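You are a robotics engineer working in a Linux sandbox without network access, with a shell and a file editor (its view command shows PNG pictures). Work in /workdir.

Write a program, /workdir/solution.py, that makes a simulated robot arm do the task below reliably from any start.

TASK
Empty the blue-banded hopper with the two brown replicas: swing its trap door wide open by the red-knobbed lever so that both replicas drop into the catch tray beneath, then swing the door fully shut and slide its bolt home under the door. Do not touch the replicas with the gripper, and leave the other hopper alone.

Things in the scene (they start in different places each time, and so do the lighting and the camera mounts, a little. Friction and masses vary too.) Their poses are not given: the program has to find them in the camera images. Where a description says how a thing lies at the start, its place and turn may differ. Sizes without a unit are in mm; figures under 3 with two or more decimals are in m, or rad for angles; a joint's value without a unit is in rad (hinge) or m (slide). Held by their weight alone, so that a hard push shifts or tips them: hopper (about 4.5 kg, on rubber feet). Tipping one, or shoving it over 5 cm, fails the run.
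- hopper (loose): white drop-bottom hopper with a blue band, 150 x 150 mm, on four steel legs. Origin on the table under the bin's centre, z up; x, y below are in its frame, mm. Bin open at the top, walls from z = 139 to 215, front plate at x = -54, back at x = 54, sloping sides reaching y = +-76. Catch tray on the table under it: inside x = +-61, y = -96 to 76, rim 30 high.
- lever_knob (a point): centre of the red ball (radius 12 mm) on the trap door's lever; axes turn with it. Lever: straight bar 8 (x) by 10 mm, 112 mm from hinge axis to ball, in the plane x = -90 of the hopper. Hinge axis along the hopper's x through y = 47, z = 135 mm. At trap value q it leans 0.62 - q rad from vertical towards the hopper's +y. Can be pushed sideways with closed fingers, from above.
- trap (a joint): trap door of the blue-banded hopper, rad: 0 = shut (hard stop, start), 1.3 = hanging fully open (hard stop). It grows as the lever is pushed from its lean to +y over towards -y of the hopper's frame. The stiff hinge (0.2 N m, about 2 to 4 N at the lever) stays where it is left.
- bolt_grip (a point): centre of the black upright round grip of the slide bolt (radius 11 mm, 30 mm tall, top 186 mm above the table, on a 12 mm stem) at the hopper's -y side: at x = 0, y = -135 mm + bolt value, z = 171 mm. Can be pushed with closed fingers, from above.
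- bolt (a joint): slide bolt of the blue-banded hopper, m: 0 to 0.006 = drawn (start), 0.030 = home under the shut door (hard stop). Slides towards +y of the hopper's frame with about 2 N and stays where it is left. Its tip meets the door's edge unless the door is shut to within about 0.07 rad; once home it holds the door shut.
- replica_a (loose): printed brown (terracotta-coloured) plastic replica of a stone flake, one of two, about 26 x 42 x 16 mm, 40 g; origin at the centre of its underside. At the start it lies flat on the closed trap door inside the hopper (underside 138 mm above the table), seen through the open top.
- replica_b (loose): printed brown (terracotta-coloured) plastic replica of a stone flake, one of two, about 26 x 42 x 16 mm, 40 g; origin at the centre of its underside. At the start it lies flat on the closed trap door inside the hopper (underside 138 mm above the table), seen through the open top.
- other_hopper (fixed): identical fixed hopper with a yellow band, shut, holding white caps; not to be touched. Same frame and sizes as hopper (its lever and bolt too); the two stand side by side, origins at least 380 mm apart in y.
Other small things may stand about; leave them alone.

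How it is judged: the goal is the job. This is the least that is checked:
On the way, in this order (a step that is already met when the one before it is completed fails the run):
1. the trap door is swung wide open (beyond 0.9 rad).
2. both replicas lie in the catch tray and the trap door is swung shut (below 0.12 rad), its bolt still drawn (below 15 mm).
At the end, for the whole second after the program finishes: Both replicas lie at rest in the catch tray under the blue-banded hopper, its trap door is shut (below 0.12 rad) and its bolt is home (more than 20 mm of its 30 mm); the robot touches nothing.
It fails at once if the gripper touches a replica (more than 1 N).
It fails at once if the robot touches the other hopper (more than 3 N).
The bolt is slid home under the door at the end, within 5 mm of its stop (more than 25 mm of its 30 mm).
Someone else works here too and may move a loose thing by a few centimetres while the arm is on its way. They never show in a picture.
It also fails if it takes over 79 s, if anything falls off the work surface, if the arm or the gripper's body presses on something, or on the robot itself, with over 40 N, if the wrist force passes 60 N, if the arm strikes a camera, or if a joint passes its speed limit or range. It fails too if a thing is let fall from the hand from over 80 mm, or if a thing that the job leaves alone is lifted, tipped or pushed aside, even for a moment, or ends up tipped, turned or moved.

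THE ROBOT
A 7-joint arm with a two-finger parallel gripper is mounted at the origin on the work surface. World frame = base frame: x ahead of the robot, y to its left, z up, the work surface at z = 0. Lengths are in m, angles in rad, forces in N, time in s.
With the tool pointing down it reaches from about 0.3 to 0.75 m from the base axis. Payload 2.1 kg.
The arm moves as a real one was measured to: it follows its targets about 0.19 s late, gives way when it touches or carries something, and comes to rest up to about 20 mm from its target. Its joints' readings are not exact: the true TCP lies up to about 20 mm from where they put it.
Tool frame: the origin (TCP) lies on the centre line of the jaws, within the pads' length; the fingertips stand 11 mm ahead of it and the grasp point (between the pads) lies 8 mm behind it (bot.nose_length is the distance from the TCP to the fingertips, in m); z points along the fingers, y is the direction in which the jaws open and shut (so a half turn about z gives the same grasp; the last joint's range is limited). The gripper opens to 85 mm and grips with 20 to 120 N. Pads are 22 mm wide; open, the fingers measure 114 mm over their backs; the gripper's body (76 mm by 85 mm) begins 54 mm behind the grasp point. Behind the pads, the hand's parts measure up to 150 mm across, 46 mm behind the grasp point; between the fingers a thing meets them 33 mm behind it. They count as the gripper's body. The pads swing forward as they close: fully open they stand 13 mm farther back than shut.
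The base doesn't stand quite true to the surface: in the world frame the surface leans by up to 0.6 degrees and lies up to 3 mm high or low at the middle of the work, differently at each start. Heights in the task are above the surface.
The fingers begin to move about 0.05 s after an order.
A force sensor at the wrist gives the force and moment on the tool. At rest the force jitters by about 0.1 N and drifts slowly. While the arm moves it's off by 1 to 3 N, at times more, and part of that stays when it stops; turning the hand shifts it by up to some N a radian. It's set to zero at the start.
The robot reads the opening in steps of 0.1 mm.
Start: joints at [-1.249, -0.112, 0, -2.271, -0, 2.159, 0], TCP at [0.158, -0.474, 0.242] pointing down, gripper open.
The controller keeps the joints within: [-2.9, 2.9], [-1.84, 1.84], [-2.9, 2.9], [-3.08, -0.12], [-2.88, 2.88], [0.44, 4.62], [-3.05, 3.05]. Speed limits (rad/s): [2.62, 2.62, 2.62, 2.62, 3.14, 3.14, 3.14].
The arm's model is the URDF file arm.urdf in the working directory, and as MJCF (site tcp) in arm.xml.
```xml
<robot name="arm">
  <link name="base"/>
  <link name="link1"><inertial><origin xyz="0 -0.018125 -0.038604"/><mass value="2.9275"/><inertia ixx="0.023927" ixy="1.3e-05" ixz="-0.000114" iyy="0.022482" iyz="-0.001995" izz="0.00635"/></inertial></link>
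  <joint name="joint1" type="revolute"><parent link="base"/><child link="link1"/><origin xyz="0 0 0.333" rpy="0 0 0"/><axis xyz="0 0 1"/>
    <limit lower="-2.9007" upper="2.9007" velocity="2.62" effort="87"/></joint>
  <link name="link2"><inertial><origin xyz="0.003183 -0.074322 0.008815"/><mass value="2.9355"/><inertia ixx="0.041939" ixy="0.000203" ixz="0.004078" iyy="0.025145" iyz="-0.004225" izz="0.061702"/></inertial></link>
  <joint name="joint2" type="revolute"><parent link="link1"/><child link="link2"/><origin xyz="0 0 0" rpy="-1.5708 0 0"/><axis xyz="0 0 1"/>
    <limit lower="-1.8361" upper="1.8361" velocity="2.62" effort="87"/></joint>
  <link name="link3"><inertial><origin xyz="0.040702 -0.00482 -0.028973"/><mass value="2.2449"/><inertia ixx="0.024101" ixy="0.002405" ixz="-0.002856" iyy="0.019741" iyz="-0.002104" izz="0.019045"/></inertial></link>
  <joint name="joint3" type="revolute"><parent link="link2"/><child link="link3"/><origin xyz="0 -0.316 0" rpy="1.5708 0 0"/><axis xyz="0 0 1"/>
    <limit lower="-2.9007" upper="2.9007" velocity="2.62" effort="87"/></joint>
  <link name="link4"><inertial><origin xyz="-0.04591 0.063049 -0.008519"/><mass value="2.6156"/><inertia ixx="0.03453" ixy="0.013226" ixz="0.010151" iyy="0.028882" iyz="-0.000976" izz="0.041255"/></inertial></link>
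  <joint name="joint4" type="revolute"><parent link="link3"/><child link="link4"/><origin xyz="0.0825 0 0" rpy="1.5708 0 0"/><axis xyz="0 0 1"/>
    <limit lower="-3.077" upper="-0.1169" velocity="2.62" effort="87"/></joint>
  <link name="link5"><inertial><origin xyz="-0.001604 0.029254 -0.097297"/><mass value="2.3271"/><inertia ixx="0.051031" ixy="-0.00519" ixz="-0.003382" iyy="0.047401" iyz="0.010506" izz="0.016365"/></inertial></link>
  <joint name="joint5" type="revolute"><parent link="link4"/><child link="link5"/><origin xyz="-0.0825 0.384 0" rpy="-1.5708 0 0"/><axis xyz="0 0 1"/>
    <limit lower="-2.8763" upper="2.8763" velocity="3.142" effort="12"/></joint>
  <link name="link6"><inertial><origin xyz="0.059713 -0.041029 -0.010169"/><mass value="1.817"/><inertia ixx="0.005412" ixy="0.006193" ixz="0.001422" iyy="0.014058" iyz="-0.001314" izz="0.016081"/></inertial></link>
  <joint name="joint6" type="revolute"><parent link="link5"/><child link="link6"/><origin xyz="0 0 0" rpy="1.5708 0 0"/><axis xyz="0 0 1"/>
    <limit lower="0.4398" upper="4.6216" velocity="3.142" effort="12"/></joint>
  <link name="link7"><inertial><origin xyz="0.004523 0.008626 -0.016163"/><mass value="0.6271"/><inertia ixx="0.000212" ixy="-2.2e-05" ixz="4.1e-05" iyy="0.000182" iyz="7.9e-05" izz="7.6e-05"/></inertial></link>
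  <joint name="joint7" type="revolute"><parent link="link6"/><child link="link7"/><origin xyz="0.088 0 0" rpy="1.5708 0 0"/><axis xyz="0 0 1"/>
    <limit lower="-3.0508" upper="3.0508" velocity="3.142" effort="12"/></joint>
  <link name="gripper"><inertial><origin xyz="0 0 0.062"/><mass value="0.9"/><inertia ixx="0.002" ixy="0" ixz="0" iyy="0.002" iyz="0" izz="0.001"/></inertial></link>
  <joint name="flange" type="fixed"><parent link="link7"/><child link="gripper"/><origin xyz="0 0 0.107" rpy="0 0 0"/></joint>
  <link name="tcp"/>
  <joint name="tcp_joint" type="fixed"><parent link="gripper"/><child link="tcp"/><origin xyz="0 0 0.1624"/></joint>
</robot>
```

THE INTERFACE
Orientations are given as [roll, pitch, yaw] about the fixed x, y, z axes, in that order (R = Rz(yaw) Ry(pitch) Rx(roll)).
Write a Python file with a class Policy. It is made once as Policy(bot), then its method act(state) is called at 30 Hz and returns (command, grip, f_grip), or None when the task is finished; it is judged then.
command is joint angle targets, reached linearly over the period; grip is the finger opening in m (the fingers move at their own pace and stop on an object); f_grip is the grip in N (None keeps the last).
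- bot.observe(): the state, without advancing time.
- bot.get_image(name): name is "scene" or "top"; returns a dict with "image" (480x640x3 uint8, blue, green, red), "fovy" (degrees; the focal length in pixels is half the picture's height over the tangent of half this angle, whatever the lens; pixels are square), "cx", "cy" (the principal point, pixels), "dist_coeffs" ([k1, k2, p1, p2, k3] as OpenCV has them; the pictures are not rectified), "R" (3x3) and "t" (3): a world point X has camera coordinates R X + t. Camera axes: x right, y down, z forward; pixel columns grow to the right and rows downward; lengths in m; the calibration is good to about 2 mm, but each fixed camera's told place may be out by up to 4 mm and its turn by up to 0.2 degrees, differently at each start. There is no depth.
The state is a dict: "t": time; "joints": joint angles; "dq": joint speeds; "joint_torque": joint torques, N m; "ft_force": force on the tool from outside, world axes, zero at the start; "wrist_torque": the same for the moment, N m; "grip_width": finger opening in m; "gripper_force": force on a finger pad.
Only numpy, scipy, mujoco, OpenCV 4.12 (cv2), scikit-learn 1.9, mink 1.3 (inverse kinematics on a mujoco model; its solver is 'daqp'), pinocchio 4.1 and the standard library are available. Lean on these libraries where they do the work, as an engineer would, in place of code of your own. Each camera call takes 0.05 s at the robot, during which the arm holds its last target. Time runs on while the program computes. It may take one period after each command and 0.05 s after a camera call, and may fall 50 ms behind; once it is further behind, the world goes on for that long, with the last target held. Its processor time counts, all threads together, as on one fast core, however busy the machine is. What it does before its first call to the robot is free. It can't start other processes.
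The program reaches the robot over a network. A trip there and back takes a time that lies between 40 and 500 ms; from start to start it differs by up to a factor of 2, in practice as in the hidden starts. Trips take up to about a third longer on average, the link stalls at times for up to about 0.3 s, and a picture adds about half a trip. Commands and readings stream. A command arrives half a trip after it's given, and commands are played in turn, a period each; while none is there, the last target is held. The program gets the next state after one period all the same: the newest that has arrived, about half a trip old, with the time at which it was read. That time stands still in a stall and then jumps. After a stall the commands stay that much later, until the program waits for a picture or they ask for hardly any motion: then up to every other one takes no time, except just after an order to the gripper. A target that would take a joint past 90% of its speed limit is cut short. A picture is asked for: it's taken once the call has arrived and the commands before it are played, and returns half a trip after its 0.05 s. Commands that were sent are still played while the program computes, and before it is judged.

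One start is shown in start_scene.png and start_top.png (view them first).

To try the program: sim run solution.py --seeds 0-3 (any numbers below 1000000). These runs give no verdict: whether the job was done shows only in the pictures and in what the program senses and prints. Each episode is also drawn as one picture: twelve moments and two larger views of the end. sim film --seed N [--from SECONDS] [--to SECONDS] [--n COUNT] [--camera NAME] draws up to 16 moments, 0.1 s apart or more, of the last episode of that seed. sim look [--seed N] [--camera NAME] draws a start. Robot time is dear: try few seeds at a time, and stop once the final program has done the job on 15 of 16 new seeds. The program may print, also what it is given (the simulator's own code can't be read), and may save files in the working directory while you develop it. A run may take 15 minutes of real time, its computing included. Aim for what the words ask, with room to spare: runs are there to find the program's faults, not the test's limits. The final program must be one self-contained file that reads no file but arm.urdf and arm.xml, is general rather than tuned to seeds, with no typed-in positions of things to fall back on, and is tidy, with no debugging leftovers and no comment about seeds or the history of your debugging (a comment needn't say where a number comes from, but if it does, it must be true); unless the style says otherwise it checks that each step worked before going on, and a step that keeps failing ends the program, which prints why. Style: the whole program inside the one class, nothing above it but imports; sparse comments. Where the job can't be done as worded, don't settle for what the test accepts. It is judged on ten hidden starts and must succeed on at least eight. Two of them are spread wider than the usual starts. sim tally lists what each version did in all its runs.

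```bash
cd /workdir; ls -la; cat arm.xml; sim --help; nproc
```

View /workdir/start_scene.png

View /workdir/start_top.png

```text
total 788
drwxr-xr-x  3 agent agent   4096 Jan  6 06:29 .
drwxr-xr-x 23 root  root    4096 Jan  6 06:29 ..
-rw-r--r--  1 agent agent   3548 Jan  1  1970 arm.urdf
-rw-r--r--  1 agent agent   2519 Jan  1  1970 arm.xml
drwxr-xr-x  2 agent agent   4096 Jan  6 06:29 pics
-rw-r--r--  1 agent agent 424808 Jan  1  1970 start_scene.png
-rw-r--r--  1 agent agent 358376 Jan  1  1970 start_top.png
<mujoco model="arm">
  <compiler angle="radian" eulerseq="XYZ"/>
  <worldbody>
    <body name="link1" pos="0 0 0.333" euler="0 0 0">
      <joint name="joint1" axis="0 0 1" range="-2.9007 2.9007" armature="0.159"/>
      <inertial pos="0 -0.018125 -0.038604" mass="2.9275" fullinertia="0.023927 0.022482 0.00635 1.3e-05 -0.000114 -0.001995"/>
      <body name="link2" pos="0 0 0" euler="-1.5708 0 0">
        <joint name="joint2" axis="0 0 1" range="-1.8361 1.8361" armature="0.119"/>
        <inertial pos="0.003183 -0.074322 0.008815" mass="2.9355" fullinertia="0.041939 0.025145 0.061702 0.000203 0.004078 -0.004225"/>
        <body name="link3" pos="0 -0.316 0" euler="1.5708 0 0">
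          <joint name="joint3" axis="0 0 1" range="-2.9007 2.9007" armature="0.101"/>
          <inertial pos="0.040702 -0.00482 -0.028973" mass="2.2449" fullinertia="0.024101 0.019741 0.019045 0.002405 -0.002856 -0.002104"/>
          <body name="link4" pos="0.0825 0 0" euler="1.5708 0 0">
            <joint name="joint4" axis="0 0 1" range="-3.077 -0.1169" armature="0.0946"/>
            <inertial pos="-0.04591 0.063049 -0.008519" mass="2.6156" fullinertia="0.03453 0.028882 0.041255 0.013226 0.010151 -0.000976"/>
            <body name="link5" pos="-0.0825 0.384 0" euler="-1.5708 0 0">
              <joint name="joint5" axis="0 0 1" range="-2.8763 2.8763" armature="0.0529"/>
              <inertial pos="-0.001604 0.029254 -0.097297" mass="2.3271" fullinertia="0.051031 0.047401 0.016365 -0.00519 -0.003382 0.010506"/>
              <body name="link6" pos="0 0 0" euler="1.5708 0 0">
                <joint name="joint6" axis="0 0 1" range="0.4398 4.6216" armature="0.0323"/>
                <inertial pos="0.059713 -0.041029 -0.010169" mass="1.817" fullinertia="0.005412 0.014058 0.016081 0.006193 0.001422 -0.001314"/>
                <body name="link7" pos="0.088 0 0" euler="1.5708 0 0">
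                  <joint name="joint7" axis="0 0 1" range="-3.0508 3.0508" armature="0.027"/>
                  <inertial pos="0.004523 0.008626 -0.016163" mass="0.6271" fullinertia="0.000212 0.000182 7.6e-05 -2.2e-05 4.1e-05 7.9e-05"/>
                  <body name="gripper" pos="0 0 0.107" euler="0 0 0">
                    <inertial pos="0 0 0.062" mass="0.9" diaginertia="0.002 0.002 0.001"/>
                    <site name="tcp" pos="0 0 0.1624"/>
                  </body>
                </body>
              </body>
            </body>
          </body>
        </body>
      </body>
    </body>
  </worldbody>
</mujoco>usage: sim [-h] {run,look,film,tally} ...

positional arguments:
  {run,look,film,tally}

options:
  -h, --help            show this help message and exit
4
```

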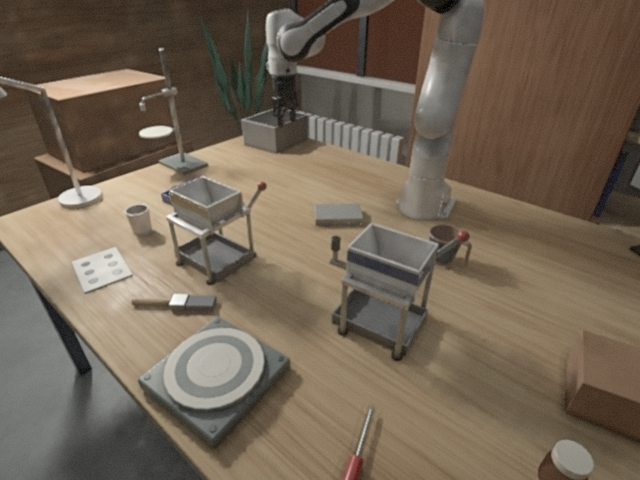

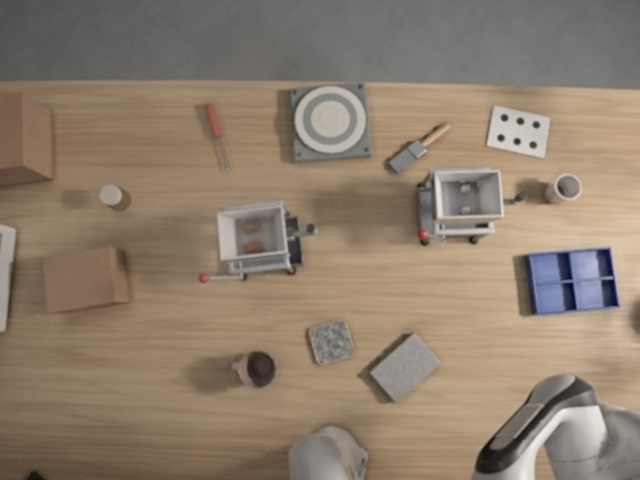

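```bash
cd /workdir; sim run --help; sim look --help; sim film --help; sim tally; ls pics; python -c "import matplotlib; print(matplotlib.__version__)"; which python python3; for s in 1 2 3; do sim look --seed $s; done; ls pics
```

```bash
cd /workdir; python -c "
import cv2
a=cv2.imread('start_scene.png');b=cv2.imread('start_top.png')
A=cv2.resize(a[200:380,310:490],None,fx=5,fy=5,interpolation=cv2.INTER_CUBIC)
B=cv2.resize(b[150:330,170:350],None,fx=5,fy=5,interpolation=cv2.INTER_CUBIC)
cv2.imwrite('/tmp/z.png',cv2.hconcat([A,B]))"
```

View /tmp/z.png

```text
usage: sim run [-h] [--seeds SEEDS] [--film] program

positional arguments:
  program

options:
  -h, --help     show this help message and exit
  --seeds SEEDS
  --film
usage: sim look [-h] [--seed SEED] [--camera CAMERA]

options:
  -h, --help       show this help message and exit
  --seed SEED
  --camera CAMERA
usage: sim film [-h] [--seed SEED] [--from START] [--to STOP] [--n N]
                [--camera CAMERA]

options:
  -h, --help       show this help message and exit
  --seed SEED
  --from START
  --to STOP
  --n N
  --camera CAMERA
no runs yet
/bin/python
/bin/python3
picture: /workdir/pics/look_1.png
picture: /workdir/pics/look_2.png
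picture: /workdir/pics/look_3.png
look_1.png
look_2.png
look_3.png
Traceback (most recent call last):
  File "<string>", line 1, in <module>
    import matplotlib; print(matplotlib.__version__)
    ^^^^^^^^^^^^^^^^^
ModuleNotFoundError: No module named 'matplotlib'
```

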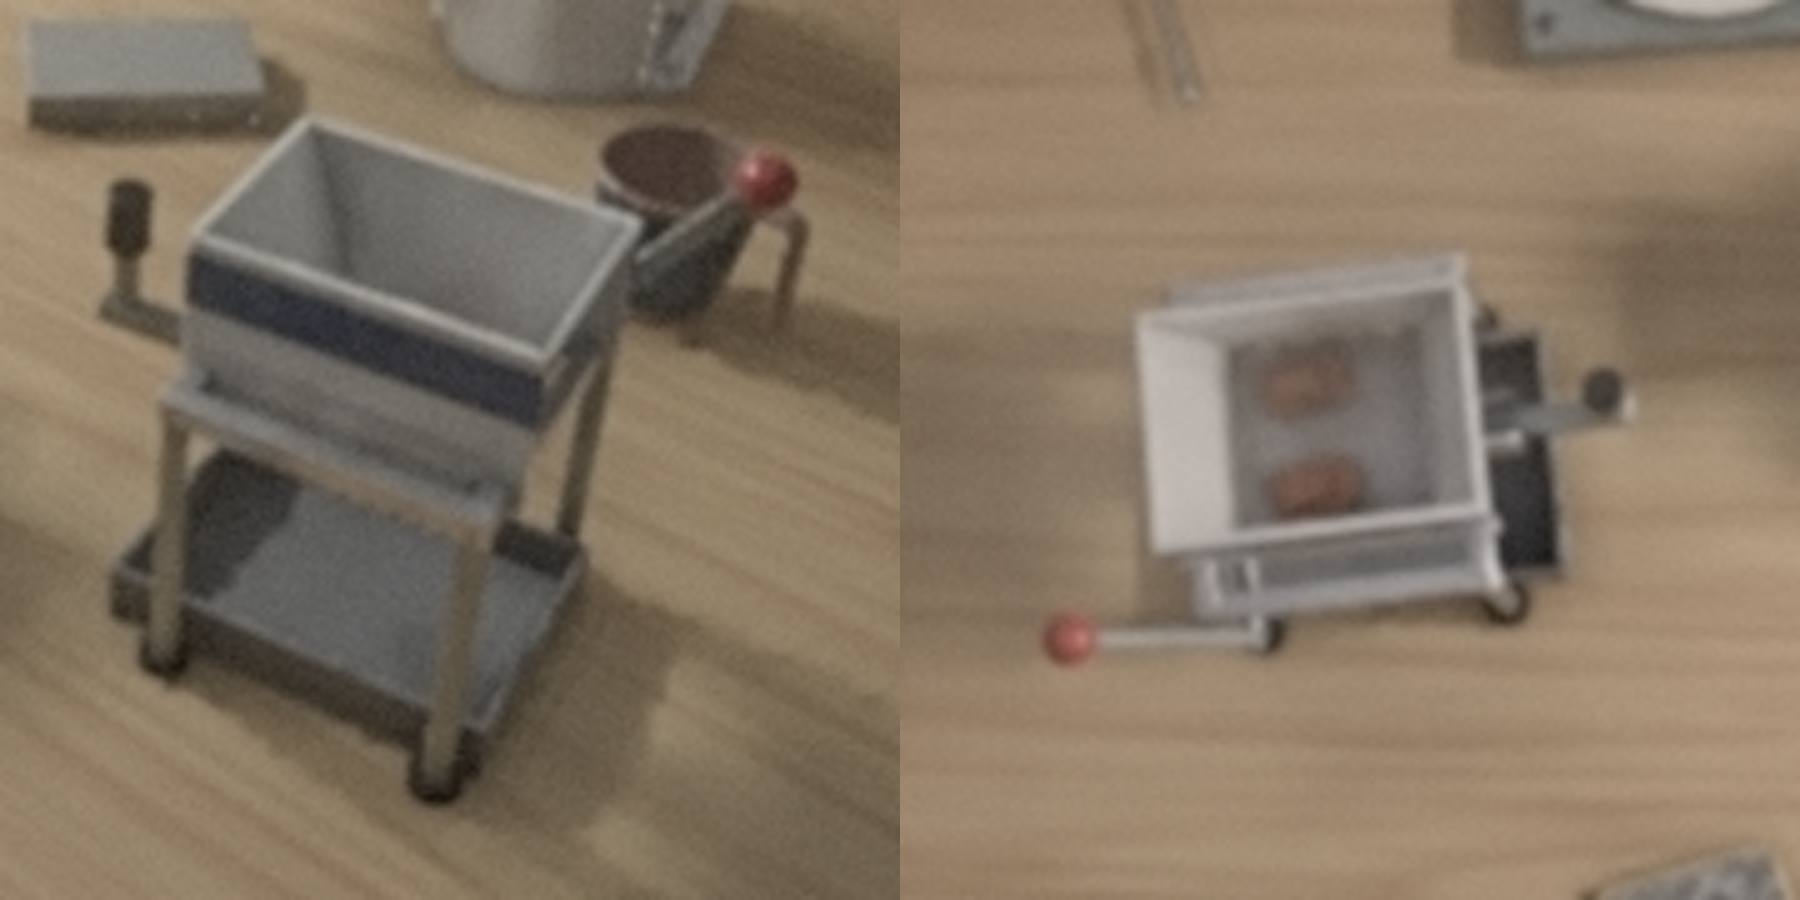

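View /workdir/pics/look_1.png

View /workdir/pics/look_2.png

View /workdir/pics/look_3.png

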